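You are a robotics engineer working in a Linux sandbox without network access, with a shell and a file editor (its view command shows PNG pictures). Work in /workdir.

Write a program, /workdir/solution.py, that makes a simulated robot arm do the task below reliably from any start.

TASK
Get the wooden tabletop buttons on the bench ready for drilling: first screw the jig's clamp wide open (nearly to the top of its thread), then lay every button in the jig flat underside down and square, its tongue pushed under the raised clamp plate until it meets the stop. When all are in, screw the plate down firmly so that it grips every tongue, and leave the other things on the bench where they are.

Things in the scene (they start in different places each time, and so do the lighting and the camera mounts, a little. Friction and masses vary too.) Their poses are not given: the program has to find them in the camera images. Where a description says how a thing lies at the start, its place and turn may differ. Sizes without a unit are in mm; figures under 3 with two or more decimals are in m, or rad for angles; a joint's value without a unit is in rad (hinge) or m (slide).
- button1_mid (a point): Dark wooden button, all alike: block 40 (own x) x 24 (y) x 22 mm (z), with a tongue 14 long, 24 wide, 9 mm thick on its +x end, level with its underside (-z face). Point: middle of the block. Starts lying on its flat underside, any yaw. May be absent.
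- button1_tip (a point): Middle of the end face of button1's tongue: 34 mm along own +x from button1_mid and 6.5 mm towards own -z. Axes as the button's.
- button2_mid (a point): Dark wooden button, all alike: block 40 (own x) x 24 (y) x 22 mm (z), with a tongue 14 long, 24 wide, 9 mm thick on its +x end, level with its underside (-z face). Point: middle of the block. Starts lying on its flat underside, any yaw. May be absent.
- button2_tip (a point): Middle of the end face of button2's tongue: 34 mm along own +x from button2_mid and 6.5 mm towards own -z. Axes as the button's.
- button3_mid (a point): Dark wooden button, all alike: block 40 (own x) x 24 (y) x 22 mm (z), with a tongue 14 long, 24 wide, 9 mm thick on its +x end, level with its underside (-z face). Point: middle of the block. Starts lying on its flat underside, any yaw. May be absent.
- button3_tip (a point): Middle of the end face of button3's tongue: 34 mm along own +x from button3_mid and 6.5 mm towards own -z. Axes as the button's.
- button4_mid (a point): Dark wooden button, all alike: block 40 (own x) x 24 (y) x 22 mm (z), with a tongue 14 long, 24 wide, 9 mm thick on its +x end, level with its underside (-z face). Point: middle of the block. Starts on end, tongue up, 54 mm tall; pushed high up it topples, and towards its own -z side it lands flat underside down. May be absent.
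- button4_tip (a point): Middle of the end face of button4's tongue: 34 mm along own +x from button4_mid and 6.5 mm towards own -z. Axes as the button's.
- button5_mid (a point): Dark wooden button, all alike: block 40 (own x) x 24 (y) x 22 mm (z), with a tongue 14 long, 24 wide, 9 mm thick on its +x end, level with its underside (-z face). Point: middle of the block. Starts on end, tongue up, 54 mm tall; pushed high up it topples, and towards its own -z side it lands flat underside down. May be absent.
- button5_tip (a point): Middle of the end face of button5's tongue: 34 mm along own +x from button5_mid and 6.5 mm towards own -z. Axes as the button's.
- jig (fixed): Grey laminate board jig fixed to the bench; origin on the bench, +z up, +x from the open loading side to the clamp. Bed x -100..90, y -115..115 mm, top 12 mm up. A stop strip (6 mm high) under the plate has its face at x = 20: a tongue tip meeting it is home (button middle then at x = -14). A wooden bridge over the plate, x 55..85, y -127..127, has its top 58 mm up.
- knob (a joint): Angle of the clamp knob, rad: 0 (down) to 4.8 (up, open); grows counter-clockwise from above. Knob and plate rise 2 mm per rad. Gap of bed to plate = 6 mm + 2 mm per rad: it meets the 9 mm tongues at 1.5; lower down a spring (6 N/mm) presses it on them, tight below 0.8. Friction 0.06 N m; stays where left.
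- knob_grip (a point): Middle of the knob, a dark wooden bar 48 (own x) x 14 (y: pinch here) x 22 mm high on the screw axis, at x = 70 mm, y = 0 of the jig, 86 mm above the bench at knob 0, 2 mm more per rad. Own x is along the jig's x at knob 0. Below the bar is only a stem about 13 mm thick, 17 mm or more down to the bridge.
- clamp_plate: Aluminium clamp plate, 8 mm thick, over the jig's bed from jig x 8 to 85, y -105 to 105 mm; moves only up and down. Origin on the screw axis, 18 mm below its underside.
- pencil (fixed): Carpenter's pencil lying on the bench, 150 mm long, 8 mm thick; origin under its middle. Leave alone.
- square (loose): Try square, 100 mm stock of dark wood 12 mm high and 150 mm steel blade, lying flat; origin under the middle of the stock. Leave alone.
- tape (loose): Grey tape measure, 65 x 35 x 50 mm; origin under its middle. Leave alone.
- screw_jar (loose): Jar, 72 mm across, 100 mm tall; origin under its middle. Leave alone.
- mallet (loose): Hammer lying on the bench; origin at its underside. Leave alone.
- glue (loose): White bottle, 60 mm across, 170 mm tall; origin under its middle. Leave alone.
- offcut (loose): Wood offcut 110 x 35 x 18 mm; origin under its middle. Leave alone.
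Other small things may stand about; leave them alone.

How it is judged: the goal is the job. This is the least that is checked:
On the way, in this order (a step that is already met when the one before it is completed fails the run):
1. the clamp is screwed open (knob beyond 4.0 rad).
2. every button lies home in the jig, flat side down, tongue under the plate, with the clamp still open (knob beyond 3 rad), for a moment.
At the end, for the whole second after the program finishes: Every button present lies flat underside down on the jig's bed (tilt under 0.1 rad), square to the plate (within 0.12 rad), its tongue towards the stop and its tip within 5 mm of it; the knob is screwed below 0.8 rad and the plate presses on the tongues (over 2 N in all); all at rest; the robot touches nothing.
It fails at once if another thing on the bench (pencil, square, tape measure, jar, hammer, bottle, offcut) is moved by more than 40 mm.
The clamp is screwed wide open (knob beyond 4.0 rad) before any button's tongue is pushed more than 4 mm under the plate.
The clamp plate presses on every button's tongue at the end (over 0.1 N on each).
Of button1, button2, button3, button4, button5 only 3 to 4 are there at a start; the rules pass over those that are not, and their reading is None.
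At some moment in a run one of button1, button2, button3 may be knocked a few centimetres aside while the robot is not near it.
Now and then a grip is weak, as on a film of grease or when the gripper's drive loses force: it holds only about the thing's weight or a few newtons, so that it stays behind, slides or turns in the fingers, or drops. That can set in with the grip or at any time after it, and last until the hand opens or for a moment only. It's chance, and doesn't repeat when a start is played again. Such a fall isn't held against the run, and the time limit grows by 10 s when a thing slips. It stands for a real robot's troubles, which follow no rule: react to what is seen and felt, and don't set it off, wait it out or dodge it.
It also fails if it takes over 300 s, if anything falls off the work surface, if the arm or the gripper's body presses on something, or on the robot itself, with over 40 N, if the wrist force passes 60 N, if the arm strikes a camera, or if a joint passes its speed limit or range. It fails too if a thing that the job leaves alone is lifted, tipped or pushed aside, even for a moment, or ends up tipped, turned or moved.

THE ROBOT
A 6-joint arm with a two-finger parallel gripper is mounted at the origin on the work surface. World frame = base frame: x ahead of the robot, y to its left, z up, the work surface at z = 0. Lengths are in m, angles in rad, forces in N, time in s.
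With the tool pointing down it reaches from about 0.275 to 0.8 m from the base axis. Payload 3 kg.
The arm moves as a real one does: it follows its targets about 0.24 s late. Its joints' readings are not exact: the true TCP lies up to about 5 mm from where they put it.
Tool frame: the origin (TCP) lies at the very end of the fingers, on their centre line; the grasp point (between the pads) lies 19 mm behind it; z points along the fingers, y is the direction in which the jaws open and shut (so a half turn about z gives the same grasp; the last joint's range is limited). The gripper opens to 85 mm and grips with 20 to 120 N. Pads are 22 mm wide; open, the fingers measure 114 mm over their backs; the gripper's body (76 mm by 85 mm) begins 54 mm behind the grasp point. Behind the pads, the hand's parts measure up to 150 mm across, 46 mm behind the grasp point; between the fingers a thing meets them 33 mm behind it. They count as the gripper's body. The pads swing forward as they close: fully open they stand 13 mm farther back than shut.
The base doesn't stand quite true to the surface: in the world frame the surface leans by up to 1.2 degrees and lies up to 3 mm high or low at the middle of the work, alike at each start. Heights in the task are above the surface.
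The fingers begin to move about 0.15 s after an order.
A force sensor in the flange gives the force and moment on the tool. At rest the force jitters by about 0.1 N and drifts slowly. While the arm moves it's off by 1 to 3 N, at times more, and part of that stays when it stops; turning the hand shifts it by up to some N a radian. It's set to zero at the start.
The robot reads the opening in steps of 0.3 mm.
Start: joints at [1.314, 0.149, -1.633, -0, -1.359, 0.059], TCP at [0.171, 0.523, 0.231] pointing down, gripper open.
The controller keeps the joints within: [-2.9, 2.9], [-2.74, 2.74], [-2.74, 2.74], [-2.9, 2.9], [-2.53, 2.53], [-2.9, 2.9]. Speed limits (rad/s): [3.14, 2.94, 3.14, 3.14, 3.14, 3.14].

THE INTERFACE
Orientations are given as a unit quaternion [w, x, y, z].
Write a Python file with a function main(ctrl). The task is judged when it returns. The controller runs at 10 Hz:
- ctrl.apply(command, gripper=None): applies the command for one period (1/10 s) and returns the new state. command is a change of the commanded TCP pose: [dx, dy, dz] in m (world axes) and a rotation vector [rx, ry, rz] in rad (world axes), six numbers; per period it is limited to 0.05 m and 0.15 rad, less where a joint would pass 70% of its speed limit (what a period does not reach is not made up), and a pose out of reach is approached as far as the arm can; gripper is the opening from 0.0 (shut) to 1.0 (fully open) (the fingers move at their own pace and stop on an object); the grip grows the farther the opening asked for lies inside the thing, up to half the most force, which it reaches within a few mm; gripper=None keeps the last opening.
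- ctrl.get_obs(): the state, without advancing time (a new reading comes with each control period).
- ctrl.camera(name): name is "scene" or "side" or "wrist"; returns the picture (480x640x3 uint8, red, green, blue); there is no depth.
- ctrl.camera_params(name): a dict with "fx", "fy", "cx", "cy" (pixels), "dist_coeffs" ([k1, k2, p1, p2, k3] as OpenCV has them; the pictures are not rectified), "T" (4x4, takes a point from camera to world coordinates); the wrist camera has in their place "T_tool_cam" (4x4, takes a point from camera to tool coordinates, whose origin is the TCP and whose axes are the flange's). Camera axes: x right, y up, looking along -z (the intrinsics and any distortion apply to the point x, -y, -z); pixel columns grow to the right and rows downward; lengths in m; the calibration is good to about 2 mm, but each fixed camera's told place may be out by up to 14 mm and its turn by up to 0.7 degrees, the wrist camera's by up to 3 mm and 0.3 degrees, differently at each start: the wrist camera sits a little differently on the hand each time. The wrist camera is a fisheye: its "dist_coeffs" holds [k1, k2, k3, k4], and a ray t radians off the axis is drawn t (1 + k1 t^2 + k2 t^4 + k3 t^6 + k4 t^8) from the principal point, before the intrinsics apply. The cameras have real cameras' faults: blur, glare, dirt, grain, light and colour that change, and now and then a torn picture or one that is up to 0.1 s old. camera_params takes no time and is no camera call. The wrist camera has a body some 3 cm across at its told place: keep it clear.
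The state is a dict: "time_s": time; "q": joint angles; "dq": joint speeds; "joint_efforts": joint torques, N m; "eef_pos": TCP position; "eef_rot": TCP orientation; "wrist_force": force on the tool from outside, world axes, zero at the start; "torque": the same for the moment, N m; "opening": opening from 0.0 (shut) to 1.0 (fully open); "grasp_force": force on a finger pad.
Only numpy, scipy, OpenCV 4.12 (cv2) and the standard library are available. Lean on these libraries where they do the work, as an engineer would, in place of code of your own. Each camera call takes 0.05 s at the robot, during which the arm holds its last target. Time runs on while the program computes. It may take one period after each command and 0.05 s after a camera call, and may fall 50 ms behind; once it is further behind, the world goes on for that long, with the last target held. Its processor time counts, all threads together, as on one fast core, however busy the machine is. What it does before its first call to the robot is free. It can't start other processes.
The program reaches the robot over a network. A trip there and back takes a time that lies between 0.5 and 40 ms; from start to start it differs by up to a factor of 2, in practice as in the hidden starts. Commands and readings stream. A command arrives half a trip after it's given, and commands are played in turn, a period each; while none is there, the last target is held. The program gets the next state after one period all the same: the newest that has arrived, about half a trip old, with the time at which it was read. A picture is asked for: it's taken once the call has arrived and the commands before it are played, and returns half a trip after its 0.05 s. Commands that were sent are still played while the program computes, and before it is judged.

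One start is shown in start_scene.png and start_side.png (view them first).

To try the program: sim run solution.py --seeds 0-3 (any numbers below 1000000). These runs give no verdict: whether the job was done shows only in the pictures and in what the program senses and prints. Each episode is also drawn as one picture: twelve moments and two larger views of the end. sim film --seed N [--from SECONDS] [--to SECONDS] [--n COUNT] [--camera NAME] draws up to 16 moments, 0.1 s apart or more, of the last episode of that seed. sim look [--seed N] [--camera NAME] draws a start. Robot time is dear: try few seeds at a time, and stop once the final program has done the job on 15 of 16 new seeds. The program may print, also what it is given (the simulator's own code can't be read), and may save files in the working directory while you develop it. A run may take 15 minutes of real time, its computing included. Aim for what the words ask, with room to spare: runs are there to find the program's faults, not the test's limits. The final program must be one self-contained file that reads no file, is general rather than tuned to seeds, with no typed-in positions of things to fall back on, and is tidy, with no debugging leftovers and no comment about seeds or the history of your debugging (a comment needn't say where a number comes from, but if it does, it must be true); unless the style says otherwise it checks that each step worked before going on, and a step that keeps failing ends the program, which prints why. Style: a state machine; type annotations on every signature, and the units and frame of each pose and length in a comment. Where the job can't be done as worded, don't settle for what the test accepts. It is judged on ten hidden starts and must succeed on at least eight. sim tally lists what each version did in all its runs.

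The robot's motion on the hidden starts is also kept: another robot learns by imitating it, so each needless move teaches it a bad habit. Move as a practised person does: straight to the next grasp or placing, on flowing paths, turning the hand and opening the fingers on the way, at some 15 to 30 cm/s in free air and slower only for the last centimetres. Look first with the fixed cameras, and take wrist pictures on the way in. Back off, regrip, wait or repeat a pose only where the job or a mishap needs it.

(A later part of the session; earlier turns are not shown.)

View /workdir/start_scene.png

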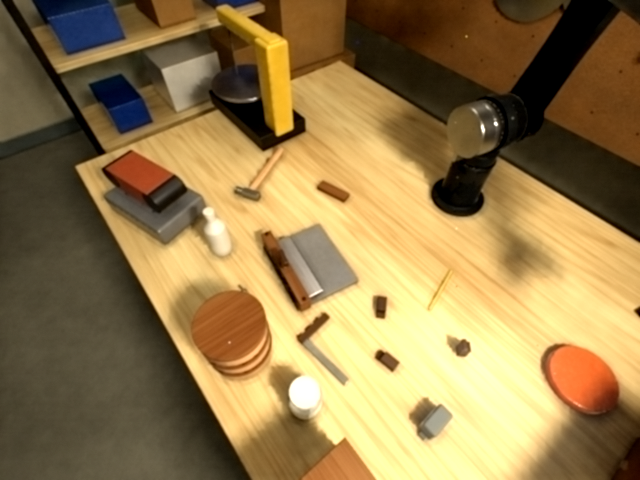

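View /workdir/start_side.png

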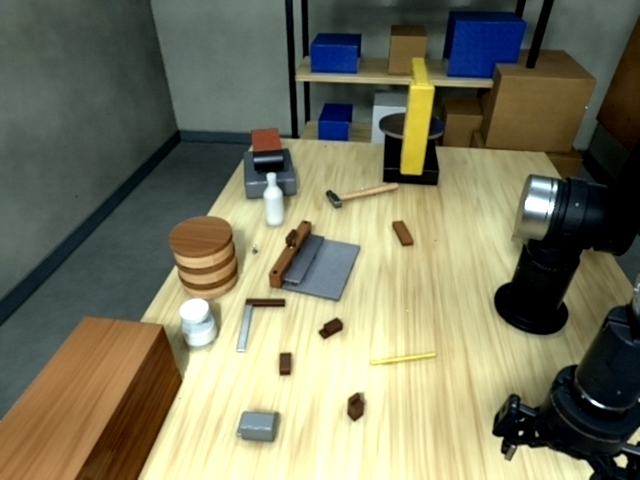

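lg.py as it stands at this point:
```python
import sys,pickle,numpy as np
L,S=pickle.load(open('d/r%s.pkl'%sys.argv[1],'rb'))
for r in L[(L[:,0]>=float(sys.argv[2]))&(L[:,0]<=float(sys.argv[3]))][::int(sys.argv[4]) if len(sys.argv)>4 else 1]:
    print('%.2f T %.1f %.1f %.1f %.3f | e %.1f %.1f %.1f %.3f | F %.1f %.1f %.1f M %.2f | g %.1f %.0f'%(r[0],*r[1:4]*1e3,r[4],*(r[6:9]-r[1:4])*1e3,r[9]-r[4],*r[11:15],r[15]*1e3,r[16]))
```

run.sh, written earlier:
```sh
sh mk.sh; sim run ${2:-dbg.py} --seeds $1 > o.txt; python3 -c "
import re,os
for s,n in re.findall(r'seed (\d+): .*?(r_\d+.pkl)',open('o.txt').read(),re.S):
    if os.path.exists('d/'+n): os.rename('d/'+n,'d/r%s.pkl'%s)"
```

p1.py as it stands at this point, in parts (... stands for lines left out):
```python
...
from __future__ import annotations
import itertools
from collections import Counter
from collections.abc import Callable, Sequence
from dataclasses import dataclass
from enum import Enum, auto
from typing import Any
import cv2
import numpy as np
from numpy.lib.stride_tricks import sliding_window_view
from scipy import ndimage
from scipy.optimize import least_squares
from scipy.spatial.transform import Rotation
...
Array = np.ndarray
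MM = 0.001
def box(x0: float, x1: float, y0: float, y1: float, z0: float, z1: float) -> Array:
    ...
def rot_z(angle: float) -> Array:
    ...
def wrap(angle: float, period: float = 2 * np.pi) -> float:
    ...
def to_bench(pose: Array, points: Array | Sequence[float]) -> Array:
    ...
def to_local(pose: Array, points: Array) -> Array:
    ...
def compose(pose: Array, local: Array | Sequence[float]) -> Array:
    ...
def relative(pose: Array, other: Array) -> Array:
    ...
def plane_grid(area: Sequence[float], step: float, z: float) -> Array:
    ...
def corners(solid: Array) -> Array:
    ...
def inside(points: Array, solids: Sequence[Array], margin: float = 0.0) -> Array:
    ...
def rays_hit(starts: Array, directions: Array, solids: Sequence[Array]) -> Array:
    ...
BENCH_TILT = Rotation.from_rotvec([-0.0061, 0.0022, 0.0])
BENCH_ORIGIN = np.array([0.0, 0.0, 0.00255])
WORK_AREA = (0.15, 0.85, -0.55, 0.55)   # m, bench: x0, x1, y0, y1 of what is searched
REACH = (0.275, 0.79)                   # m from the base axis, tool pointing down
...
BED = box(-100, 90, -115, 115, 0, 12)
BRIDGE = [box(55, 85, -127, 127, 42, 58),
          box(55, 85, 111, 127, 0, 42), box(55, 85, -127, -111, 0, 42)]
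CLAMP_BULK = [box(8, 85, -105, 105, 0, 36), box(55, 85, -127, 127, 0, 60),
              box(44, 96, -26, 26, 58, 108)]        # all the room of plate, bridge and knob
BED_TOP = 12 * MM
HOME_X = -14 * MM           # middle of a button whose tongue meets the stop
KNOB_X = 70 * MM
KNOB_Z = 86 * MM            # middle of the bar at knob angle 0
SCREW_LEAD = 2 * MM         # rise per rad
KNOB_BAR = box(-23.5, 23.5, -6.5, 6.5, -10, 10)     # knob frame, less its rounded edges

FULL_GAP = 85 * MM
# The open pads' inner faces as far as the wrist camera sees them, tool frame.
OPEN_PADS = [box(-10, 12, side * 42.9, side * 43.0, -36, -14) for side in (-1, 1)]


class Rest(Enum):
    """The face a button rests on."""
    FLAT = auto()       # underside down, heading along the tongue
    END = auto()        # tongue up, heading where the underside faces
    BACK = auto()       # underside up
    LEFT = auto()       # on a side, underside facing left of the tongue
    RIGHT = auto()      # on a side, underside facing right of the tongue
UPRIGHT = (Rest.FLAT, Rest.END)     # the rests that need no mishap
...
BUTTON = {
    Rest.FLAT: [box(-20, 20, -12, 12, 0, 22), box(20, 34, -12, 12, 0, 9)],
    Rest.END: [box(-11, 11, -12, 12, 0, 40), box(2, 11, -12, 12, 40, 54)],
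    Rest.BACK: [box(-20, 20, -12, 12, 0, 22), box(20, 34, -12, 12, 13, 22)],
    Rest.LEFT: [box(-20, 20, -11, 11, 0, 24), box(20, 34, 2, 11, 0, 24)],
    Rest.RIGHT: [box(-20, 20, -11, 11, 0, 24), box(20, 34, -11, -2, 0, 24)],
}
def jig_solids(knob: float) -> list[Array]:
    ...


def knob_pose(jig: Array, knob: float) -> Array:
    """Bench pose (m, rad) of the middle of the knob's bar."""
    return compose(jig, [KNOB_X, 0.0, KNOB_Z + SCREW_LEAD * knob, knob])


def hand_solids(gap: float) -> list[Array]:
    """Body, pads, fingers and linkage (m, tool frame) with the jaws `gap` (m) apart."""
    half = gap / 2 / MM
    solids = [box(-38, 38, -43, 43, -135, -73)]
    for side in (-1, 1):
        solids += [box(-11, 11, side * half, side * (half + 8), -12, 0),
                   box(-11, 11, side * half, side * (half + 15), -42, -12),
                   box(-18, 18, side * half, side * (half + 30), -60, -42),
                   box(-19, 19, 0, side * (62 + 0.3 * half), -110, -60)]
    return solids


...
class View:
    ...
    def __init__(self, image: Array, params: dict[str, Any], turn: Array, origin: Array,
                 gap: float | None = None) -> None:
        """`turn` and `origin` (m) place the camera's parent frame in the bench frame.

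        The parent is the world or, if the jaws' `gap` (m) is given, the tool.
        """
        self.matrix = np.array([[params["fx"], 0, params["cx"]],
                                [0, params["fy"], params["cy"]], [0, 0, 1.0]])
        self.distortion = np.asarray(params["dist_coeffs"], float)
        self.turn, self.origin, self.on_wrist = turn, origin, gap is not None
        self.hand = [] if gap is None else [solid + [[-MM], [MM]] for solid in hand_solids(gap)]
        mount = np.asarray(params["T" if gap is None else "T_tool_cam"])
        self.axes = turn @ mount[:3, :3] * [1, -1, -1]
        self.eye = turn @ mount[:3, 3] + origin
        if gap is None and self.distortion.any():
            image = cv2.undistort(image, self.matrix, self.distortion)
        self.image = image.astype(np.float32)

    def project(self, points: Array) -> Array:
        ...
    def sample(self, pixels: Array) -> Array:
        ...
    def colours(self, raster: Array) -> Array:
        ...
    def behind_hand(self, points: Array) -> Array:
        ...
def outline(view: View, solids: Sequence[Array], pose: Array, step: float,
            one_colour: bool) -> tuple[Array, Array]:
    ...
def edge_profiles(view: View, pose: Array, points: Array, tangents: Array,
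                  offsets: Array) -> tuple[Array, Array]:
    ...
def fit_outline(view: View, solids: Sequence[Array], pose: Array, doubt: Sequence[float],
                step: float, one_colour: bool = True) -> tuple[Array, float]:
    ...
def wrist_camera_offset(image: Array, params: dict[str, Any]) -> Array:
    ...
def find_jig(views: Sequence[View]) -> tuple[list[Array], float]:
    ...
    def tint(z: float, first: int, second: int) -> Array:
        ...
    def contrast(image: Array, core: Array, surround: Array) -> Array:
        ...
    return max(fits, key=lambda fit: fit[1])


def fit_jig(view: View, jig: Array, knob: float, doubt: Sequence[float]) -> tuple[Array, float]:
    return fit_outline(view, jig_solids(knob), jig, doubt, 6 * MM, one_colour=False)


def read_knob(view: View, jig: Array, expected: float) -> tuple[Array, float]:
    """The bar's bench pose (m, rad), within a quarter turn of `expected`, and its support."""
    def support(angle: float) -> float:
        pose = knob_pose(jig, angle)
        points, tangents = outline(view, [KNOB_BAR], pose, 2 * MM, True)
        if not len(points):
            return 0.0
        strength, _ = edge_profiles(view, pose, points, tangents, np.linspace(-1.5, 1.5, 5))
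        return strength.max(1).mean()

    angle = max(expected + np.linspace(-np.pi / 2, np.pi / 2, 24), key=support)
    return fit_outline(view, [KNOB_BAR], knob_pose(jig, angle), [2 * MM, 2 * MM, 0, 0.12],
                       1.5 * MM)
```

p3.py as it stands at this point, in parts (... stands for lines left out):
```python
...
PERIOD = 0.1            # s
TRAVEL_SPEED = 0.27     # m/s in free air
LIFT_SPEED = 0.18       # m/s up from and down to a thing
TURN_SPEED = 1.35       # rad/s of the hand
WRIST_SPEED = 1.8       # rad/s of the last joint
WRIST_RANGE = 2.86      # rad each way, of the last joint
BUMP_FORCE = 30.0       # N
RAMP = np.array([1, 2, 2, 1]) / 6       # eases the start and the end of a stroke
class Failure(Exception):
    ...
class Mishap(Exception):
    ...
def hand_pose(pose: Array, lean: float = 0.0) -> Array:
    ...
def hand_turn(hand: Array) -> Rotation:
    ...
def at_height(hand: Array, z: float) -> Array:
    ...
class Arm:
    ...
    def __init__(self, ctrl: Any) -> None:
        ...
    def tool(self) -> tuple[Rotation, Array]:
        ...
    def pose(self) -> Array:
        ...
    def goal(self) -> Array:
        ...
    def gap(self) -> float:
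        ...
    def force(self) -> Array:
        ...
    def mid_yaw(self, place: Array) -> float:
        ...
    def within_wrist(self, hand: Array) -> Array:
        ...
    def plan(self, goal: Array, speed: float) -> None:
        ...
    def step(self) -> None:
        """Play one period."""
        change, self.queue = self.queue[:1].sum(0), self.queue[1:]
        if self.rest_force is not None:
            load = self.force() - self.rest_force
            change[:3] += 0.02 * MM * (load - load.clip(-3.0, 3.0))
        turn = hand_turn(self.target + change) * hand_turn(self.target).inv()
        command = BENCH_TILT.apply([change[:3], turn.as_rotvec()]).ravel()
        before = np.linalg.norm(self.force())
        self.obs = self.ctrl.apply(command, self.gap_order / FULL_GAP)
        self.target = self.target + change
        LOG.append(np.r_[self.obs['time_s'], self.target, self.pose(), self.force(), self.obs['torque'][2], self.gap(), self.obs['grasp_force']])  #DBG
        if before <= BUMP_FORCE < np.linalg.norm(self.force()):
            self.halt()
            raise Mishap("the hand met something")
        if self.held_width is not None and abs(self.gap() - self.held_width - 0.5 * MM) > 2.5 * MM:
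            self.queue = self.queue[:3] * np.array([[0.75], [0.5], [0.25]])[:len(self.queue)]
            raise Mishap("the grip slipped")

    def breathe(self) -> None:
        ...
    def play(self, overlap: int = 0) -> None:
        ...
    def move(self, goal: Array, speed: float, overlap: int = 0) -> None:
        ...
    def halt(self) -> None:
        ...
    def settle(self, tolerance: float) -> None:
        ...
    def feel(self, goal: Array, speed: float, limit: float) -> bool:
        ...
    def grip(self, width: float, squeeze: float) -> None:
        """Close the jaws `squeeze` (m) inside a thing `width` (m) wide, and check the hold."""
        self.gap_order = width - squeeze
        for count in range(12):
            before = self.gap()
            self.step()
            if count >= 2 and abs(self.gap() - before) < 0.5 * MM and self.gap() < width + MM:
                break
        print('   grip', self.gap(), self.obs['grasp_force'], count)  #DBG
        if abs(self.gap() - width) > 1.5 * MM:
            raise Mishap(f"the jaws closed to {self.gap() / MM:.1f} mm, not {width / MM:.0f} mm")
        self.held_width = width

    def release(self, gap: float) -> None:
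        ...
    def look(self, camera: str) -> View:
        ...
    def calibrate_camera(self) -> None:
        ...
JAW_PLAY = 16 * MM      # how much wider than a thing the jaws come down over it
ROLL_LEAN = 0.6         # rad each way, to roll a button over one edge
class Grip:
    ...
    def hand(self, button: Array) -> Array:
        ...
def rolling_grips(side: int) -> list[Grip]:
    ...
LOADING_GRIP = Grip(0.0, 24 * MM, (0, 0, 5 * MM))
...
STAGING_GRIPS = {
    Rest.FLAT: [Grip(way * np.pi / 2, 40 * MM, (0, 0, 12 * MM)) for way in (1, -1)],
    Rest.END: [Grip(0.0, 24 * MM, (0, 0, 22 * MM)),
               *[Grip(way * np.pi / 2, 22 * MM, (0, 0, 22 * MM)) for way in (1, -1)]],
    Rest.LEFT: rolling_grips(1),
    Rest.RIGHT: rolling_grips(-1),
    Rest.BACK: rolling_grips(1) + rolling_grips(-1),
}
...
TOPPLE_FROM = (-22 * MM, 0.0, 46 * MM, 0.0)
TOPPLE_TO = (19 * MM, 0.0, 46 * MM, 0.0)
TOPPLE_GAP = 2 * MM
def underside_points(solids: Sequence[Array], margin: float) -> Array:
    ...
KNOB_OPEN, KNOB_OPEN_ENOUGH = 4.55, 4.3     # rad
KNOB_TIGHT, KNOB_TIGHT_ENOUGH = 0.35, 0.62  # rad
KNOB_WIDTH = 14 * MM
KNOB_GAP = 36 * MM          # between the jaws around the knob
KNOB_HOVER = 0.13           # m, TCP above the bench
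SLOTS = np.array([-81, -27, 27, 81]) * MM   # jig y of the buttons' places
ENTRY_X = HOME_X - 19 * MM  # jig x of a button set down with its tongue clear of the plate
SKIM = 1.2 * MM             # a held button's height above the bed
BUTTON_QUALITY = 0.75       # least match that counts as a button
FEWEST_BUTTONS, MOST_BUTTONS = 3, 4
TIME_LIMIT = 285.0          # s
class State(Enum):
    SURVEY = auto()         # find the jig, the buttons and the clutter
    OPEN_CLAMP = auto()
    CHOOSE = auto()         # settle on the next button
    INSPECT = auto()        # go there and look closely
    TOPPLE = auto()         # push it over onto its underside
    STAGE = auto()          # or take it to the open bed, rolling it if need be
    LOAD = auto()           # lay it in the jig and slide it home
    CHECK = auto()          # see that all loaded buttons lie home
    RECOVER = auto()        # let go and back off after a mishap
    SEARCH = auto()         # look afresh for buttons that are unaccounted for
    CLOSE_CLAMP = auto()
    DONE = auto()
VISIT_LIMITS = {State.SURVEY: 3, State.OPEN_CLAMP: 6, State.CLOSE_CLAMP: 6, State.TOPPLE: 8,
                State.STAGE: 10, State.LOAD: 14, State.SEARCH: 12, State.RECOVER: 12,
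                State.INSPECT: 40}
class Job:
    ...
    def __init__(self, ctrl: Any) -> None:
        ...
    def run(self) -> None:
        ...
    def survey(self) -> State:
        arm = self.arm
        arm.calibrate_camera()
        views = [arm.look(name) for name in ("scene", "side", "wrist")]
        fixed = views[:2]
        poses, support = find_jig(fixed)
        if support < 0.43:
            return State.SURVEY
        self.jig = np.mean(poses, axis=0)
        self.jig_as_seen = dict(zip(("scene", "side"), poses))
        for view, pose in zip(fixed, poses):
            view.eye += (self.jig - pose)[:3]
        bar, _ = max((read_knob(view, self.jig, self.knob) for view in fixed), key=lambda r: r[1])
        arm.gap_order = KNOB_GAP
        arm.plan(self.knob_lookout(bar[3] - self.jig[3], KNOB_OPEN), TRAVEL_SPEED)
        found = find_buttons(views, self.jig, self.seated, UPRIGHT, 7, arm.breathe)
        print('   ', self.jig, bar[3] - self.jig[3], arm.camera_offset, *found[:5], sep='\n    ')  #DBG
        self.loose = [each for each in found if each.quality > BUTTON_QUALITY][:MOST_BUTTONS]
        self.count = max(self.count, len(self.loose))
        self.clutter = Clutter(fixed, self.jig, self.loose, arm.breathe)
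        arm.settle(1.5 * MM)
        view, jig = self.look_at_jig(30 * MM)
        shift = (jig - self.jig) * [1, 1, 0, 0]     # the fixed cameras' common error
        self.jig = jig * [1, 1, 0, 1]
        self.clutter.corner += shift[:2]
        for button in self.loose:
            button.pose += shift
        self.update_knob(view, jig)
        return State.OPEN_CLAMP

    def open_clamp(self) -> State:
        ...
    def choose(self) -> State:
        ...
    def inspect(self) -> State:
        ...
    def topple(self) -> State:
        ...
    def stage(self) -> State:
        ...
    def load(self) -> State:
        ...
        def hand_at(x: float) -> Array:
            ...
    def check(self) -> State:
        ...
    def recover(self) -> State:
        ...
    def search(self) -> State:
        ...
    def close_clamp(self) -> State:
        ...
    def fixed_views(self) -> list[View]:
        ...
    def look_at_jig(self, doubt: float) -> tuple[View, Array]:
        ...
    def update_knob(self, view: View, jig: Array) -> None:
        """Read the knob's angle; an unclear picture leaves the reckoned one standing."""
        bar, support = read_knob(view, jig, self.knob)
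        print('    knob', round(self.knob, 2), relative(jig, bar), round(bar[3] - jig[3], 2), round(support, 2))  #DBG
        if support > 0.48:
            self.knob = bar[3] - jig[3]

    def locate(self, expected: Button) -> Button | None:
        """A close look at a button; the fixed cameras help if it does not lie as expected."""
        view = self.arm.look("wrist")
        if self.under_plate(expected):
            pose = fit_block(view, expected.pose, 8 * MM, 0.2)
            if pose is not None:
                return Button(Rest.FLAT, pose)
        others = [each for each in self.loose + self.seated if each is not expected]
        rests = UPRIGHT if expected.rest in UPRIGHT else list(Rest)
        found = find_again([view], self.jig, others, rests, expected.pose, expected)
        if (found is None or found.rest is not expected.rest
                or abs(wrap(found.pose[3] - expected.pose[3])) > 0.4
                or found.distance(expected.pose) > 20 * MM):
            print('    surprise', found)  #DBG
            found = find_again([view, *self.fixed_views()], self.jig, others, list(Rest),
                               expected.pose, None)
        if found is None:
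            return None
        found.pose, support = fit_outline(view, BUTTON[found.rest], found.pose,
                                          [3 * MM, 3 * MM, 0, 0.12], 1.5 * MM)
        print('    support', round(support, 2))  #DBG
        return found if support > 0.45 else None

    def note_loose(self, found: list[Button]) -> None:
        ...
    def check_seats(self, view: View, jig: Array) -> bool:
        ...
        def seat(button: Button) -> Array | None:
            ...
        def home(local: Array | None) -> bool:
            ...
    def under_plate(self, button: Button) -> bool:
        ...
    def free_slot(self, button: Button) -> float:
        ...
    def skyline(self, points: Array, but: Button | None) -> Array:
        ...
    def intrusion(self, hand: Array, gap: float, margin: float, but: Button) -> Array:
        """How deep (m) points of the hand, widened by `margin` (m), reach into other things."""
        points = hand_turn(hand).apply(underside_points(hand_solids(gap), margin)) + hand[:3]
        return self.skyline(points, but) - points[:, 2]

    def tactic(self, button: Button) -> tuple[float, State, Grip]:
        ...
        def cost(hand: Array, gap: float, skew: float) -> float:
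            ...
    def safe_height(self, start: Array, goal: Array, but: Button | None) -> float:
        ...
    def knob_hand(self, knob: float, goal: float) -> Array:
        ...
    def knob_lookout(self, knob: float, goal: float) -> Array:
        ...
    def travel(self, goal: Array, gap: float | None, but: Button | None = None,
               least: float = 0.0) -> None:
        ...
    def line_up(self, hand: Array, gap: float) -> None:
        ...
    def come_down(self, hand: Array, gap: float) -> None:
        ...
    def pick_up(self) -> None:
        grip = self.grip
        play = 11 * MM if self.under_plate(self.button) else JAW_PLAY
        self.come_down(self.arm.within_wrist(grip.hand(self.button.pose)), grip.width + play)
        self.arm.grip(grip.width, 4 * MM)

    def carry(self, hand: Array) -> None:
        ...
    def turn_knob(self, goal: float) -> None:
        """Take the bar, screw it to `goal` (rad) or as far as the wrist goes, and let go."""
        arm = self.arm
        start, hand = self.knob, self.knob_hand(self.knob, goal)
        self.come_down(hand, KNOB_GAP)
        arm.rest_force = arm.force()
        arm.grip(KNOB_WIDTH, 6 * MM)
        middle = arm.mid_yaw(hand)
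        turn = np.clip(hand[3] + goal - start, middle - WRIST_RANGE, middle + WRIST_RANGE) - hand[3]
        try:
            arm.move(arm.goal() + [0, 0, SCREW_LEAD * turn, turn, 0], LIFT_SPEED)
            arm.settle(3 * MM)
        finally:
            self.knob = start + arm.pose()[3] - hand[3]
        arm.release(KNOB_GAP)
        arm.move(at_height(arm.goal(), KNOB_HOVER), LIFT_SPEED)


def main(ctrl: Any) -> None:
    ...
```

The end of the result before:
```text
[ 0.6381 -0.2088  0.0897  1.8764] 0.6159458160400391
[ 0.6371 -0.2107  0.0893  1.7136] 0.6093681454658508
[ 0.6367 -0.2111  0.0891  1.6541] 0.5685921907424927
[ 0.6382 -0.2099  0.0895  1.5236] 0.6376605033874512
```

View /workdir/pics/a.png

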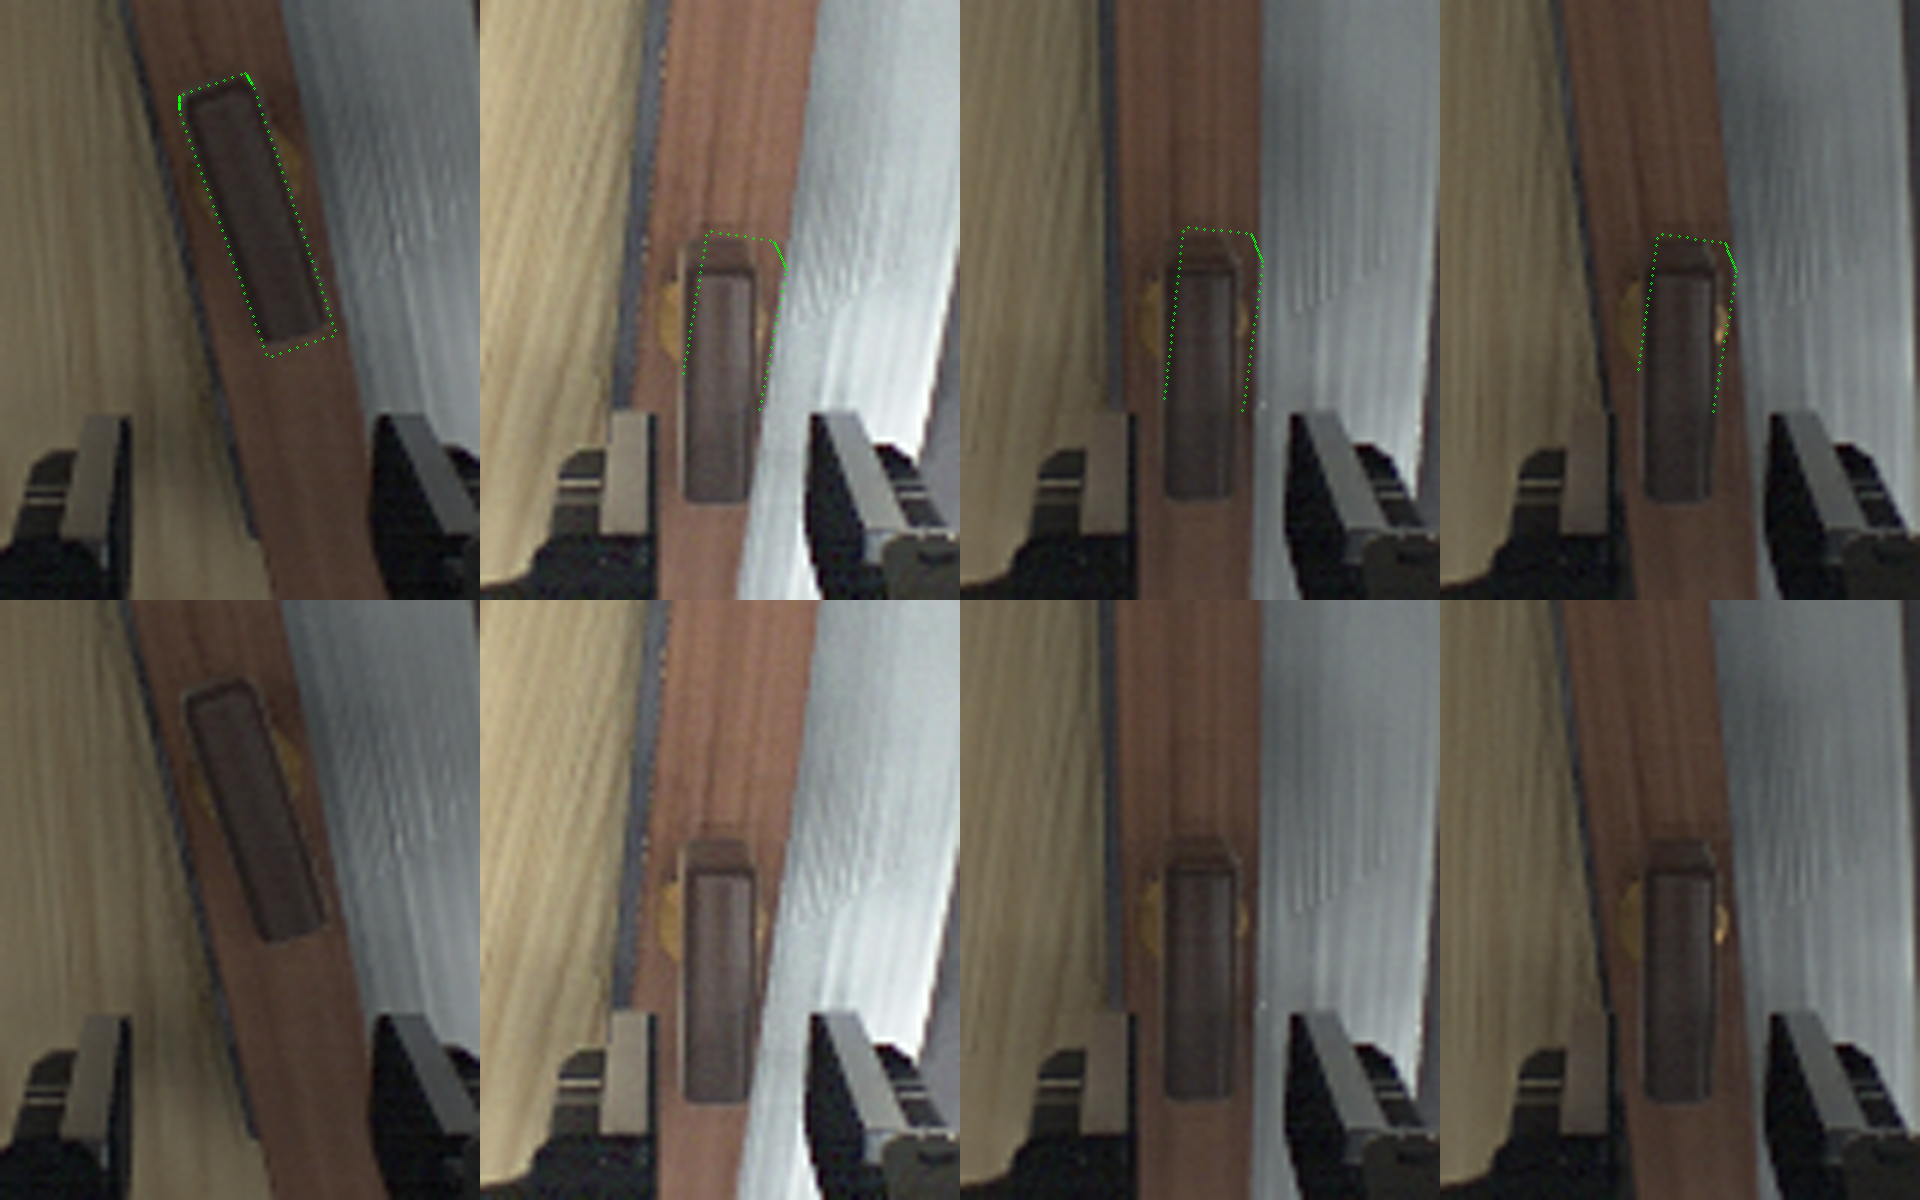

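```bash
cd /workdir; cat > ed.py <<'E'
def rep(f,*pairs):
    s=open(f).read()
    for a,b in zip(pairs[::2],pairs[1::2]):
        if isinstance(a,tuple):
            i=s.index(a[0]); j=s.index(a[1],i); s=s[:i]+b+s[j:]
        else:
            assert a in s,a; s=s.replace(a,b)
    open(f,'w').write(s)
E
python3 - <<'E'
from ed import rep
rep('p1.py',"box(-23.5, 23.5, -6.5, 6.5, -10, 10) ","box(-23, 23, -6, 6, -9.5, 9.5)",
"        self.hand = [] if gap is None else [solid + [[-MM], [MM]] for solid in hand_solids(gap)]","        self.hand = [] if gap is None else [BODY_AS_SEEN, *finger_solids(gap)]",
"def hand_solids","def finger_solids","Body, pads, fingers and","Pads, fingers and","    solids = [box(-38, 38, -43, 43, -135, -73)]","    solids = []",
"box(-19, 19, 0, side","box(-19, 19, side * half, side",
"FULL_GAP = 85 * MM\n","FULL_GAP = 85 * MM\nBODY = box(-38, 38, -43, 43, -135, -73)             # the gripper's, tool frame\nBODY_AS_SEEN = box(-38, 38, -43, 43, -135, -104)    # hides what it hides from the wrist camera\n")
s=open('p1.py').read(); s=s[:s.index("def read_knob")]+'''def read_knob(views: Sequence[View], jig: Array, expected: float) -> tuple[float, float]:
    """The knob's angle (rad) within a quarter turn of `expected`, and its mean edge strength."""
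    def support(angle: float) -> float:
        pose, total = knob_pose(jig, angle), 0.0
        for view in views:
            points, tangents = outline(view, [KNOB_BAR], pose, 2 * MM, True)
            level = tangents[:, 2] == 0
            if level.any():
                strength, _ = edge_profiles(view, pose, points[level], tangents[level],
                                            np.linspace(-0.7, 0.7, 3))
                total += strength.max(1).mean() / len(views)
        return total

    rough = max(expected + np.linspace(-np.pi / 2, np.pi / 2, 28), key=support)
    angle = max(rough + np.linspace(-0.08, 0.08, 5), key=support)
    return angle, support(angle)


'''
open('p1.py','w').write(s)
rep('p3.py',"        points = hand_turn(hand).apply(underside_points(hand_solids(gap), margin)) + hand[:3]","        points = underside_points([BODY, *finger_solids(gap)], margin)\n        points = hand_turn(hand).apply(points) + hand[:3]",
"bar, _ = max((read_knob(view, self.jig, self.knob) for view in fixed), key=lambda r: r[1])","knob, _ = read_knob(fixed, self.jig, self.knob)","bar[3] - self.jig[3]","knob",
("        bar, support = read_knob","    def locate"),"""        angle, support = read_knob([view], jig, self.knob)
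        print('    knob', round(self.knob, 2), round(angle, 2), round(support, 2))  #DBG
        if support > 0.48:
            self.knob = angle

""","if abs(self.gap() - width) > 1.5 * MM:","if not -3 * MM < self.gap() - width < MM:",
"abs(self.gap() - self.held_width - 0.5 * MM) > 2.5 * MM","abs(self.gap() - self.held_width) > 2.8 * MM",
"arm.grip(KNOB_WIDTH, 6 * MM)","arm.grip(KNOB_WIDTH, 4 * MM)")
E
sh run.sh 1; cat o.txt
```

```text
seed 1: ran (29.36 s, 0.36 s of it while the program computed)
  peaks (forces smoothed over 0.04 s; joint_speed as a share of its limit): {'wrist_N': 49.42, 'joint_speed': 0.42}
  printed:
    r_883035.pkl
    0.0 SURVEY
       
        [ 0.5728 -0.2131 -0.      0.192 ]
        1.5526186850617523
        [0.0019 0.0026 0.0015]
        FLAT [ 0.4546  0.2839 -0.0006 -0.9425] q0.89
        END [ 0.5235  0.3296  0.001  -2.9322] q0.89
        FLAT [0.607  0.0164 0.0023 1.1519] q0.88
        END [ 0.5405  0.178   0.0039 -3.0369] q0.84
        FLAT [ 0.243  -0.194   0.0059 -1.0472] q0.68
        jig [ 0.5698 -0.2236 -0.      0.1928] 0.73
        knob 1.57 1.71 0.67
    4.7 OPEN_CLAMP
       grip 0.012436475409836067 61.14514768123627 4
    OPEN_CLAMP: the hand met something
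    7.1 RECOVER
        jig [ 0.5694 -0.2234  0.0014  0.1924] 0.68
        knob 1.89 2.07 0.73
    8.3 OPEN_CLAMP
       grip 0.012436475409836067 61.65952920913696 4
    OPEN_CLAMP: the hand met something
    10.6 RECOVER
        jig [ 0.5691 -0.2239  0.0005  0.1927] 0.67
        knob 2.25 2.42 0.75
    11.8 OPEN_CLAMP
       grip 0.012436475409836067 61.63018584251404 4
    OPEN_CLAMP: the hand met something
    14.1 RECOVER
        jig [ 0.5693 -0.2239  0.0006  0.1913] 0.67
        knob 2.6 2.78 0.71
    15.2 OPEN_CLAMP
       grip 0.012436475409836067 61.662447452545166 4
    OPEN_CLAMP: the hand met something
    17.6 RECOVER
        jig [ 0.5693 -0.224   0.0006  0.1926] 0.69
        knob 3.06 3.27 0.73
    18.8 OPEN_CLAMP
       grip 0.012436475409836067 61.23204588890076 4
    OPEN_CLAMP: the hand met something
    23.4 RECOVER
        jig [ 0.5699 -0.2235  0.0013  0.1954] 0.63
        knob 3.45 3.62 0.71
    24.5 OPEN_CLAMP
       grip 0.012436475409836067 61.61501884460449 4
    OPEN_CLAMP: the hand met something
    26.8 RECOVER
        jig [ 0.5697 -0.2233  0.0013  0.1974] 0.65
        knob 3.81 3.98 0.71
    Stopped: step OPEN_CLAMP keeps failing.
seed 1 drawn, picture: /workdir/pics/film_20_1.png
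1 run
```

```bash
cd /workdir; python3 lg.py 1 6.0 7.5; python3 lg.py 1 16.4 18
```

```text
6.03 T 638.5 -210.2 81.4 -1.240 | e 0.3 0.4 3.7 -0.000 | F -6.1 4.3 -0.1 M -0.10 | g 36.0 0
6.12 T 638.5 -210.2 81.4 -1.240 | e 0.3 0.3 2.2 -0.000 | F -5.8 4.8 0.1 M -0.10 | g 36.0 0
6.22 T 638.5 -210.2 81.4 -1.240 | e 0.2 0.3 1.5 -0.000 | F -6.2 4.9 0.2 M -0.10 | g 36.0 0
6.33 T 638.5 -210.2 81.4 -1.240 | e 0.3 0.3 1.1 -0.000 | F -6.5 4.9 -0.0 M -0.11 | g 31.2 0
6.42 T 638.5 -210.2 81.4 -1.240 | e 0.2 0.0 0.9 0.000 | F -6.3 5.1 0.3 M -0.11 | g 16.5 0
6.53 T 638.5 -210.2 81.4 -1.240 | e 0.1 -0.2 1.1 0.001 | F -10.7 7.2 13.2 M -0.18 | g 12.4 61
6.62 T 638.5 -210.2 81.6 -1.240 | e 0.1 -0.2 0.9 0.001 | F -10.6 8.1 14.1 M -0.18 | g 12.4 61
6.72 T 638.4 -210.2 81.9 -1.218 | e 0.1 -0.2 0.6 -0.021 | F -10.7 7.3 14.3 M -0.14 | g 12.4 61
6.83 T 638.4 -210.2 82.2 -1.154 | e 0.2 -0.2 0.2 -0.078 | F -10.9 7.9 14.7 M -0.20 | g 12.4 61
6.92 T 638.4 -210.2 82.7 -1.046 | e 0.3 -0.1 -0.2 -0.158 | F -11.1 8.1 16.9 M -0.22 | g 12.4 62
7.03 T 638.3 -210.1 83.2 -0.917 | e 0.3 -0.2 -0.6 -0.229 | F -11.9 7.7 22.3 M -0.24 | g 12.4 62
7.12 T 638.3 -210.1 83.9 -0.788 | e 0.4 -0.2 -1.2 -0.270 | F -13.5 8.7 30.7 M -0.28 | g 12.4 63
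7.22 T 638.5 -210.3 83.0 -0.788 | e 0.2 -0.1 -0.2 -0.164 | F -14.3 8.2 38.3 M -0.29 | g 12.4 65
7.33 T 638.7 -210.3 82.7 -0.788 | e -0.3 0.0 -0.7 -0.083 | F -8.2 3.0 -3.6 M -0.06 | g 17.3 0
7.42 T 638.7 -210.3 82.7 -0.788 | e -0.3 0.1 -0.6 -0.038 | F -6.8 3.2 -0.8 M -0.06 | g 23.9 0
16.42 T 638.5 -210.2 83.6 -0.171 | e 0.2 0.2 3.8 -0.000 | F -4.9 0.4 0.3 M -0.03 | g 36.0 0
16.52 T 638.5 -210.2 83.6 -0.171 | e 0.3 0.3 2.3 0.000 | F -5.3 0.7 0.2 M -0.03 | g 36.0 0
16.62 T 638.5 -210.2 83.6 -0.171 | e 0.3 0.3 1.5 -0.000 | F -4.9 1.2 0.6 M -0.03 | g 36.0 0
16.72 T 638.5 -210.2 83.6 -0.171 | e 0.2 0.2 1.1 -0.000 | F -5.3 1.0 0.6 M -0.02 | g 31.2 0
16.82 T 638.5 -210.2 83.6 -0.171 | e 0.2 0.3 0.9 -0.000 | F -5.6 0.7 0.7 M -0.03 | g 16.5 0
16.92 T 638.5 -210.2 83.6 -0.171 | e 0.2 0.2 1.0 -0.000 | F -7.2 -1.3 10.5 M -0.11 | g 12.4 62
17.02 T 638.5 -210.2 83.7 -0.171 | e 0.2 0.1 0.8 -0.000 | F -7.3 -1.3 11.1 M -0.09 | g 12.4 62
17.12 T 638.5 -210.2 83.9 -0.150 | e 0.2 0.2 0.6 -0.021 | F -7.2 -1.6 11.1 M -0.11 | g 12.4 62
17.22 T 638.5 -210.2 84.2 -0.086 | e 0.2 0.2 0.4 -0.081 | F -7.4 -1.1 11.5 M -0.13 | g 12.4 62
17.32 T 638.5 -210.2 84.6 0.019 | e 0.2 0.2 0.0 -0.159 | F -7.1 -1.3 13.2 M -0.14 | g 12.4 62
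17.42 T 638.5 -210.2 85.0 0.146 | e 0.3 0.1 -0.4 -0.229 | F -8.3 -0.7 18.6 M -0.17 | g 12.4 63
17.52 T 638.5 -210.2 85.6 0.272 | e 0.3 0.2 -0.8 -0.269 | F -8.7 0.1 26.5 M -0.19 | g 12.4 64
17.62 T 638.5 -210.2 86.3 0.399 | e 0.3 0.1 -1.4 -0.289 | F -11.1 1.8 35.8 M -0.22 | g 12.4 65
17.72 T 638.7 -210.1 85.3 0.399 | e 0.2 0.1 -0.3 -0.174 | F -11.5 3.6 46.5 M -0.24 | g 12.4 67
17.82 T 638.8 -210.0 84.9 0.399 | e -0.4 0.2 -0.9 -0.090 | F -5.9 0.9 -5.8 M 0.01 | g 17.3 0
17.92 T 638.8 -210.0 84.9 0.399 | e -0.4 0.2 -0.8 -0.044 | F -3.0 0.3 -0.9 M -0.01 | g 23.9 0
```

```bash
cd /workdir; python3 - <<'E'
from ed import rep
rep('p3.py',"arm.grip(KNOB_WIDTH, 4 * MM)","arm.grip(KNOB_WIDTH, 0.6 * MM)","self.arm.grip(grip.width, 4 * MM)","self.arm.grip(grip.width, 1.3 * MM)")
E
sh run.sh 1; cat o.txt;python3 lg.py 1 6.3 10
```

```text
seed 1: stopped at 88.19 s: the force at the wrist passed 60 N (88.19 s, 10.61 s of it while the program computed)
  peaks (forces smoothed over 0.04 s; joint_speed as a share of its limit): {'wrist_N': 60.75, 'joint_speed': 0.41}
  printed:
    r_883035.pkl
    0.0 SURVEY
       
        [ 0.5728 -0.2131 -0.      0.192 ]
        1.5526186850617523
        [0.0019 0.0026 0.0015]
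        FLAT [ 0.4546  0.2839 -0.0006 -0.9425] q0.89
        END [ 0.5235  0.3296  0.001  -2.9322] q0.89
        FLAT [0.607  0.0164 0.0023 1.1519] q0.88
        END [ 0.5405  0.178   0.0039 -3.0369] q0.84
        FLAT [ 0.243  -0.194   0.0059 -1.0472] q0.68
        jig [ 0.5698 -0.2236 -0.0002  0.1928] 0.73
        knob 1.57 1.67 0.68
    4.6 OPEN_CLAMP
       grip 0.013705503512880563 12.300454080104828 4
        jig [ 0.5699 -0.2241  0.0037  0.1934] 0.72
        knob 4.55 4.57 0.69
    10.6 CHOOSE
    10.6 INSPECT
        support 0.67
       
        FLAT [0.6041 0.0059 0.0023 1.1519] q0.88
        FLAT [0.6063 0.0043 0.002  1.1379] q0.81
        tactic 0.0 State.LOAD Grip(turn=0.0, width=0.024, tips=(0, 0, 0.005), lean=0.0)
    12.4 LOAD
       grip 0.023350117096018738 25.75470060110092 3
        felt False [-0.0095 -0.0809  0.0184  0.0003]
    19.5 CHECK
        jig [ 0.5641 -0.2251  0.0046  0.1919] 0.65
       block 0.58 [-0.34 -0.49 -0.57]
        seat [-0.0177 -0.0809  0.012  -0.0008]
        jig [ 0.5691 -0.2239 -0.0001  0.193 ] 0.64
       block 0.67 [-0.26 -0.4  -0.51]
        seat [-0.0146 -0.0807  0.012  -0.0055]
    19.9 CHOOSE
    19.9 INSPECT
        support 0.65
       
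        FLAT [ 0.4517  0.2734 -0.0006 -0.9425] q0.89
        FLAT [ 0.4519  0.2806  0.0035 -0.8867] q0.74
        tactic 0.0 State.LOAD Grip(turn=0.0, width=0.024, tips=(0, 0, 0.005), lean=0.0)
    23.2 LOAD
       grip 0.023350117096018738 25.046972036361694 3
        felt False [-0.0093 -0.0268  0.0185  0.0002]
    30.6 CHECK
        jig [ 0.5644 -0.2252  0.0048  0.1929] 0.65
       block 0.55 [-0.11 -0.25 -0.34]
        seat [-0.0174 -0.0807  0.012   0.013 ]
       block 0.28 [-0.05 -0.04 -0.04]
        seat None
        jig [ 0.5694 -0.2239  0.0001  0.193 ] 0.63
       block 0.63 [-0.26 -0.41 -0.5 ]
        seat [-0.0148 -0.0809  0.012   0.0338]
       block 0.31 [-0.01 -0.01 -0.01]
        seat None
    a loaded button does not lie home
    31.0 CHOOSE
    31.0 INSPECT
        surprise None
        support 0.61
       
        END [ 0.5376  0.1675  0.0039 -3.0369] q0.84
        END [ 0.5395  0.1664 -0.0011 -3.0632] q0.82
        tactic 11.513595366788588 State.STAGE Grip(turn=0.0, width=0.024, tips=(0, 0, 0.022), lean=0.0)
    33.3 STAGE
       grip 0.023350117096018738 31.83608829975128 3
    41.0 INSPECT
        surprise None
        support 0.49
       
        END [ 0.4945 -0.2658  0.012   0.1928] q0.82
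        END [ 0.4934 -0.2653  0.0114  0.2181] q0.81
        tactic 0.0 State.TOPPLE Grip(turn=0.0, width=0.024, tips=(0, 0, 0.005), lean=0.0)
    41.8 TOPPLE
    43.3 INSPECT
        surprise None
        support 0.57
       
        FLAT [ 0.5257 -0.2582  0.0114  0.2181] q0.81
        FLAT [ 0.5247 -0.2601  0.0143  0.2201] q0.82
        tactic 0.0 State.LOAD Grip(turn=0.0, width=0.024, tips=(0, 0, 0.005), lean=0.0)
    44.1 LOAD
       grip 0.023350117096018738 25.731283128261566 3
    LOAD: the hand met something
    46.4 RECOVER
    47.8 SEARCH
       
        FLAT [ 0.4486  0.2719 -0.0006 -0.9425] q0.88
        END [ 0.5198  0.3197  0.0015 -2.9322] q0.86
        FLAT [ 0.5305 -0.2529  0.0165  0.2094] q0.82
        BACK [ 0.6189  0.1175 -0.0034 -2.7227] q0.64
        FLAT [ 0.6604  0.1335  0.0014 -2.7227] q0.57
    47.9 CHOOSE
    47.9 INSPECT
        surprise None
        support 0.55
       
        FLAT [ 0.5305 -0.2529  0.0165  0.2094] q0.82
        FLAT [ 0.5254 -0.2598  0.0145  0.225 ] q0.81
        tactic 0.0 State.LOAD Grip(turn=0.0, width=0.024, tips=(0, 0, 0.005), lean=0.0)
    50.4 LOAD
       grip 0.023350117096018738 25.657879114151 3
    LOAD: the hand met something
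    52.8 RECOVER
    54.1 SEARCH
       
        FLAT [ 0.4486  0.2719 -0.0006 -0.9425] q0.87
        END [ 0.5198  0.3197  0.0015 -2.9322] q0.86
        FLAT [ 0.5307 -0.2546  0.0154  0.2094] q0.82
        BACK [ 0.6189  0.1175 -0.0034 -2.7227] q0.65
        FLAT [ 0.6604  0.1335  0.0014 -2.7227] q0.57
    54.3 CHOOSE
    54.3 INSPECT
        surprise None
        support 0.57
       
        FLAT [ 0.5307 -0.2546  0.0154  0.2094] q0.82
        FLAT [ 0.5254 -0.2606  0.0146  0.2226] q0.82
        tactic 0.0 State.LOAD Grip(turn=0.0, width=0.024, tips=(0, 0, 0.005), lean=0.0)
    57.0 LOAD
       grip 0.023350117096018738 25.594167709350586 3
    LOAD: the hand met something
    59.4 RECOVER
    60.8 SEARCH
       
        FLAT [ 0.4486  0.2719 -0.0006 -0.9425] q0.87
        END [ 0.5198  0.3197  0.0015 -2.9322] q0.86
        FLAT [ 0.5324 -0.2551  0.0151  0.2094] q0.81
        BACK [ 0.6192  0.1163 -0.0032 -2.7227] q0.65
        FLAT [ 0.6604  0.1335  0.0014 -2.7227] q0.57
    61.0 CHOOSE
    61.0 INSPECT
        surprise None
        support 0.57
       
        FLAT [ 0.5324 -0.2551  0.0151  0.2094] q0.81
        FLAT [ 0.527  -0.261   0.0147  0.2244] q0.81
        tactic 0.0 State.LOAD Grip(turn=0.0, width=0.024, tips=(0, 0, 0.005), lean=0.0)
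    63.0 LOAD
       grip 0.023350117096018738 25.50504505634308 3
    LOAD: the hand met something
    65.3 RECOVER
    66.7 SEARCH
       
        FLAT [ 0.4486  0.2719 -0.0006 -0.9425] q0.88
        END [ 0.5198  0.3197  0.0015 -2.9322] q0.86
        FLAT [ 0.5331 -0.2561  0.0155  0.2094] q0.81
        BACK [ 0.6189  0.1175 -0.0034 -2.7227] q0.64
        LEFT [ 0.6598  0.133   0.002  -2.8274] q0.60
    66.9 CHOOSE
    66.9 INSPECT
        surprise None
        surprise None
        support 0.48
       
        FLAT [ 0.5331 -0.2561  0.0155  0.2094] q0.81
        FLAT [ 0.5278 -0.2627  0.0147  0.2471] q0.80
        tactic 0.0 State.LOAD Grip(turn=0.0, width=0.024, tips=(0, 0, 0.005), lean=0.0)
    69.3 LOAD
       grip 0.023350117096018738 25.519062280654907 3
    LOAD: the hand met something
    71.6 RECOVER
    73.0 SEARCH
       
        FLAT [ 0.4486  0.2719 -0.0006 -0.9425] q0.87
        END [ 0.5198  0.3197  0.0015 -2.9322] q0.86
        FLAT [ 0.5333 -0.2577  0.0144  0.2094] q0.80
        BACK [ 0.6189  0.1175 -0.0034 -2.7227] q0.64
        FLAT [0.5409 0.3923 0.0003 1.2566] q0.52
    73.2 CHOOSE
    73.2 INSPECT
        surprise None
        support 0.55
       
        FLAT [ 0.5333 -0.2577  0.0144  0.2094] q0.80
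        FLAT [ 0.5286 -0.2635  0.0145  0.2466] q0.81
        tactic 1.0 State.LOAD Grip(turn=0.0, width=0.024, tips=(0, 0, 0.005), lean=0.0)
    75.5 LOAD
       grip 0.023350117096018738 25.657153129577637 3
    LOAD: the hand met something
    77.8 RECOVER
    79.2 SEARCH
       
        FLAT [ 0.4486  0.2719 -0.0006 -0.9425] q0.87
        END [ 0.5198  0.3197  0.0015 -2.9322] q0.86
        BACK [ 0.6189  0.1175 -0.0034 -2.7227] q0.64
        LEFT [ 0.6598  0.133   0.002  -2.8274] q0.60
        END [ 0.5441 -0.4269 -0.0095  1.9897] q0.59
    79.4 CHOOSE
    79.4 INSPECT
        support 0.67
       
        FLAT [ 0.4486  0.2719 -0.0006 -0.9425] q0.87
        FLAT [ 0.449   0.2779  0.0031 -0.8845] q0.75
        tactic 0.0 State.LOAD Grip(turn=0.0, width=0.024, tips=(0, 0, 0.005), lean=0.0)
    83.5 LOAD
       grip 0.023350117096018738 25.29125154018402 3
    LOAD: the hand met something
    88.0 RECOVER
seed 1 drawn, picture: /workdir/pics/film_21_1.png
1 run
6.34 T 638.5 -210.2 81.3 -1.280 | e 0.1 -0.1 0.9 0.000 | F -6.8 5.2 0.0 M -0.10 | g 16.5 0
6.44 T 638.5 -210.2 81.3 -1.280 | e 0.0 -0.1 0.9 0.000 | F -9.9 4.6 5.0 M -0.18 | g 13.7 12
6.54 T 638.5 -210.2 81.4 -1.280 | e 0.1 -0.1 0.9 0.000 | F -10.0 4.4 4.9 M -0.18 | g 13.7 12
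6.64 T 638.5 -210.2 81.4 -1.258 | e 0.1 -0.1 0.8 -0.021 | F -9.9 4.5 5.0 M -0.18 | g 13.7 12
6.74 T 638.5 -210.2 81.6 -1.193 | e 0.1 -0.1 0.7 -0.079 | F -9.8 4.0 5.9 M -0.21 | g 13.7 12
6.84 T 638.4 -210.2 81.9 -1.083 | e 0.2 -0.1 0.5 -0.160 | F -9.9 5.1 7.2 M -0.19 | g 13.7 13
6.94 T 638.4 -210.2 82.2 -0.952 | e 0.2 -0.1 0.2 -0.232 | F -10.1 5.3 13.6 M -0.21 | g 13.7 13
7.04 T 638.4 -210.2 82.7 -0.822 | e 0.3 -0.2 -0.2 -0.273 | F -10.7 5.2 19.2 M -0.22 | g 13.7 14
7.14 T 638.4 -210.2 83.3 -0.691 | e 0.3 -0.1 -0.8 -0.294 | F -10.7 4.7 21.5 M -0.24 | g 13.7 15
7.24 T 638.3 -210.2 83.9 -0.560 | e 0.4 -0.1 -1.4 -0.303 | F -9.7 3.1 20.6 M -0.24 | g 13.7 15
7.34 T 638.3 -210.2 84.5 -0.429 | e 0.4 -0.1 -1.9 -0.308 | F -8.8 3.0 22.8 M -0.23 | g 13.7 15
7.44 T 638.3 -210.2 85.1 -0.298 | e 0.4 -0.2 -2.6 -0.309 | F -8.0 3.5 22.6 M -0.22 | g 13.7 15
7.54 T 638.3 -210.2 85.8 -0.167 | e 0.5 -0.1 -3.2 -0.310 | F -6.6 3.2 22.5 M -0.20 | g 13.7 15
7.64 T 638.3 -210.2 86.4 -0.036 | e 0.5 -0.1 -3.8 -0.310 | F -4.7 3.0 22.1 M -0.19 | g 13.7 15
7.74 T 638.3 -210.2 87.1 0.095 | e 0.5 -0.1 -4.5 -0.310 | F -4.2 3.2 23.7 M -0.20 | g 13.7 16
7.84 T 638.3 -210.2 87.7 0.226 | e 0.6 -0.1 -5.1 -0.310 | F -4.6 5.9 23.0 M -0.19 | g 13.7 16
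7.94 T 638.3 -210.2 88.4 0.357 | e 0.5 -0.0 -5.8 -0.310 | F -2.9 5.2 24.4 M -0.19 | g 13.7 16
8.04 T 638.3 -210.2 89.1 0.488 | e 0.4 0.0 -6.4 -0.310 | F -2.0 5.4 22.1 M -0.19 | g 13.7 16
8.14 T 638.3 -210.2 89.7 0.619 | e 0.3 0.1 -7.1 -0.310 | F 1.0 5.7 24.1 M -0.17 | g 13.7 16
8.24 T 638.4 -210.2 90.4 0.750 | e 0.1 0.1 -7.5 -0.310 | F 1.5 5.5 15.6 M -0.13 | g 13.7 15
8.34 T 638.5 -210.2 90.9 0.881 | e -0.0 0.2 -7.7 -0.310 | F 4.3 4.5 15.5 M -0.15 | g 13.7 15
8.44 T 638.7 -210.2 91.4 1.012 | e -0.3 0.1 -7.9 -0.310 | F 5.7 5.7 15.4 M -0.13 | g 13.7 15
8.54 T 638.8 -210.2 91.9 1.143 | e -0.5 0.2 -8.1 -0.309 | F 6.5 6.1 11.1 M -0.13 | g 13.7 15
8.64 T 639.0 -210.2 92.3 1.274 | e -0.7 0.2 -8.3 -0.309 | F 6.7 6.0 10.1 M -0.13 | g 13.7 14
8.74 T 639.2 -210.2 92.7 1.405 | e -0.9 0.3 -8.4 -0.309 | F 8.1 6.4 8.1 M -0.12 | g 13.7 14
8.84 T 639.4 -210.2 93.0 1.514 | e -1.2 0.3 -8.4 -0.288 | F 8.4 6.2 7.1 M -0.13 | g 13.7 14
8.94 T 639.7 -210.2 93.2 1.579 | e -1.5 0.2 -8.3 -0.230 | F 7.7 7.4 3.4 M -0.12 | g 13.7 14
9.04 T 639.9 -210.2 93.2 1.601 | e -1.7 0.3 -8.2 -0.149 | F 8.8 7.4 1.3 M -0.11 | g 13.7 13
9.14 T 640.1 -210.2 93.2 1.601 | e -2.0 0.3 -8.0 -0.077 | F 8.5 7.7 0.0 M -0.09 | g 13.7 13
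9.24 T 640.3 -210.2 93.2 1.601 | e -2.2 0.3 -7.8 -0.036 | F 8.7 8.1 -3.3 M -0.08 | g 13.7 13
9.34 T 640.6 -210.2 93.2 1.601 | e -2.5 0.3 -7.8 -0.015 | F 8.2 7.8 -6.1 M -0.06 | g 13.7 12
9.44 T 640.8 -210.1 93.2 1.601 | e -2.7 0.2 -7.6 -0.006 | F 8.2 7.4 -8.8 M -0.07 | g 13.7 12
9.54 T 641.0 -210.1 93.0 1.601 | e -2.9 0.3 -7.5 -0.002 | F 8.6 7.5 -11.8 M -0.06 | g 13.7 12
9.64 T 641.3 -210.1 92.8 1.601 | e -3.2 0.3 -7.3 0.000 | F 8.4 7.2 -13.7 M -0.06 | g 13.7 12
9.74 T 641.3 -210.1 92.8 1.601 | e -3.2 0.2 -7.2 0.001 | F 8.2 7.3 -15.4 M -0.07 | g 13.7 12
9.84 T 641.3 -210.1 92.8 1.601 | e -3.3 -0.0 -6.7 0.001 | F 0.8 0.5 0.1 M -0.01 | g 18.3 0
9.94 T 641.3 -210.1 92.8 1.601 | e -2.9 -0.1 -4.8 0.001 | F 0.7 1.3 -0.5 M -0.01 | g 33.0 0
```

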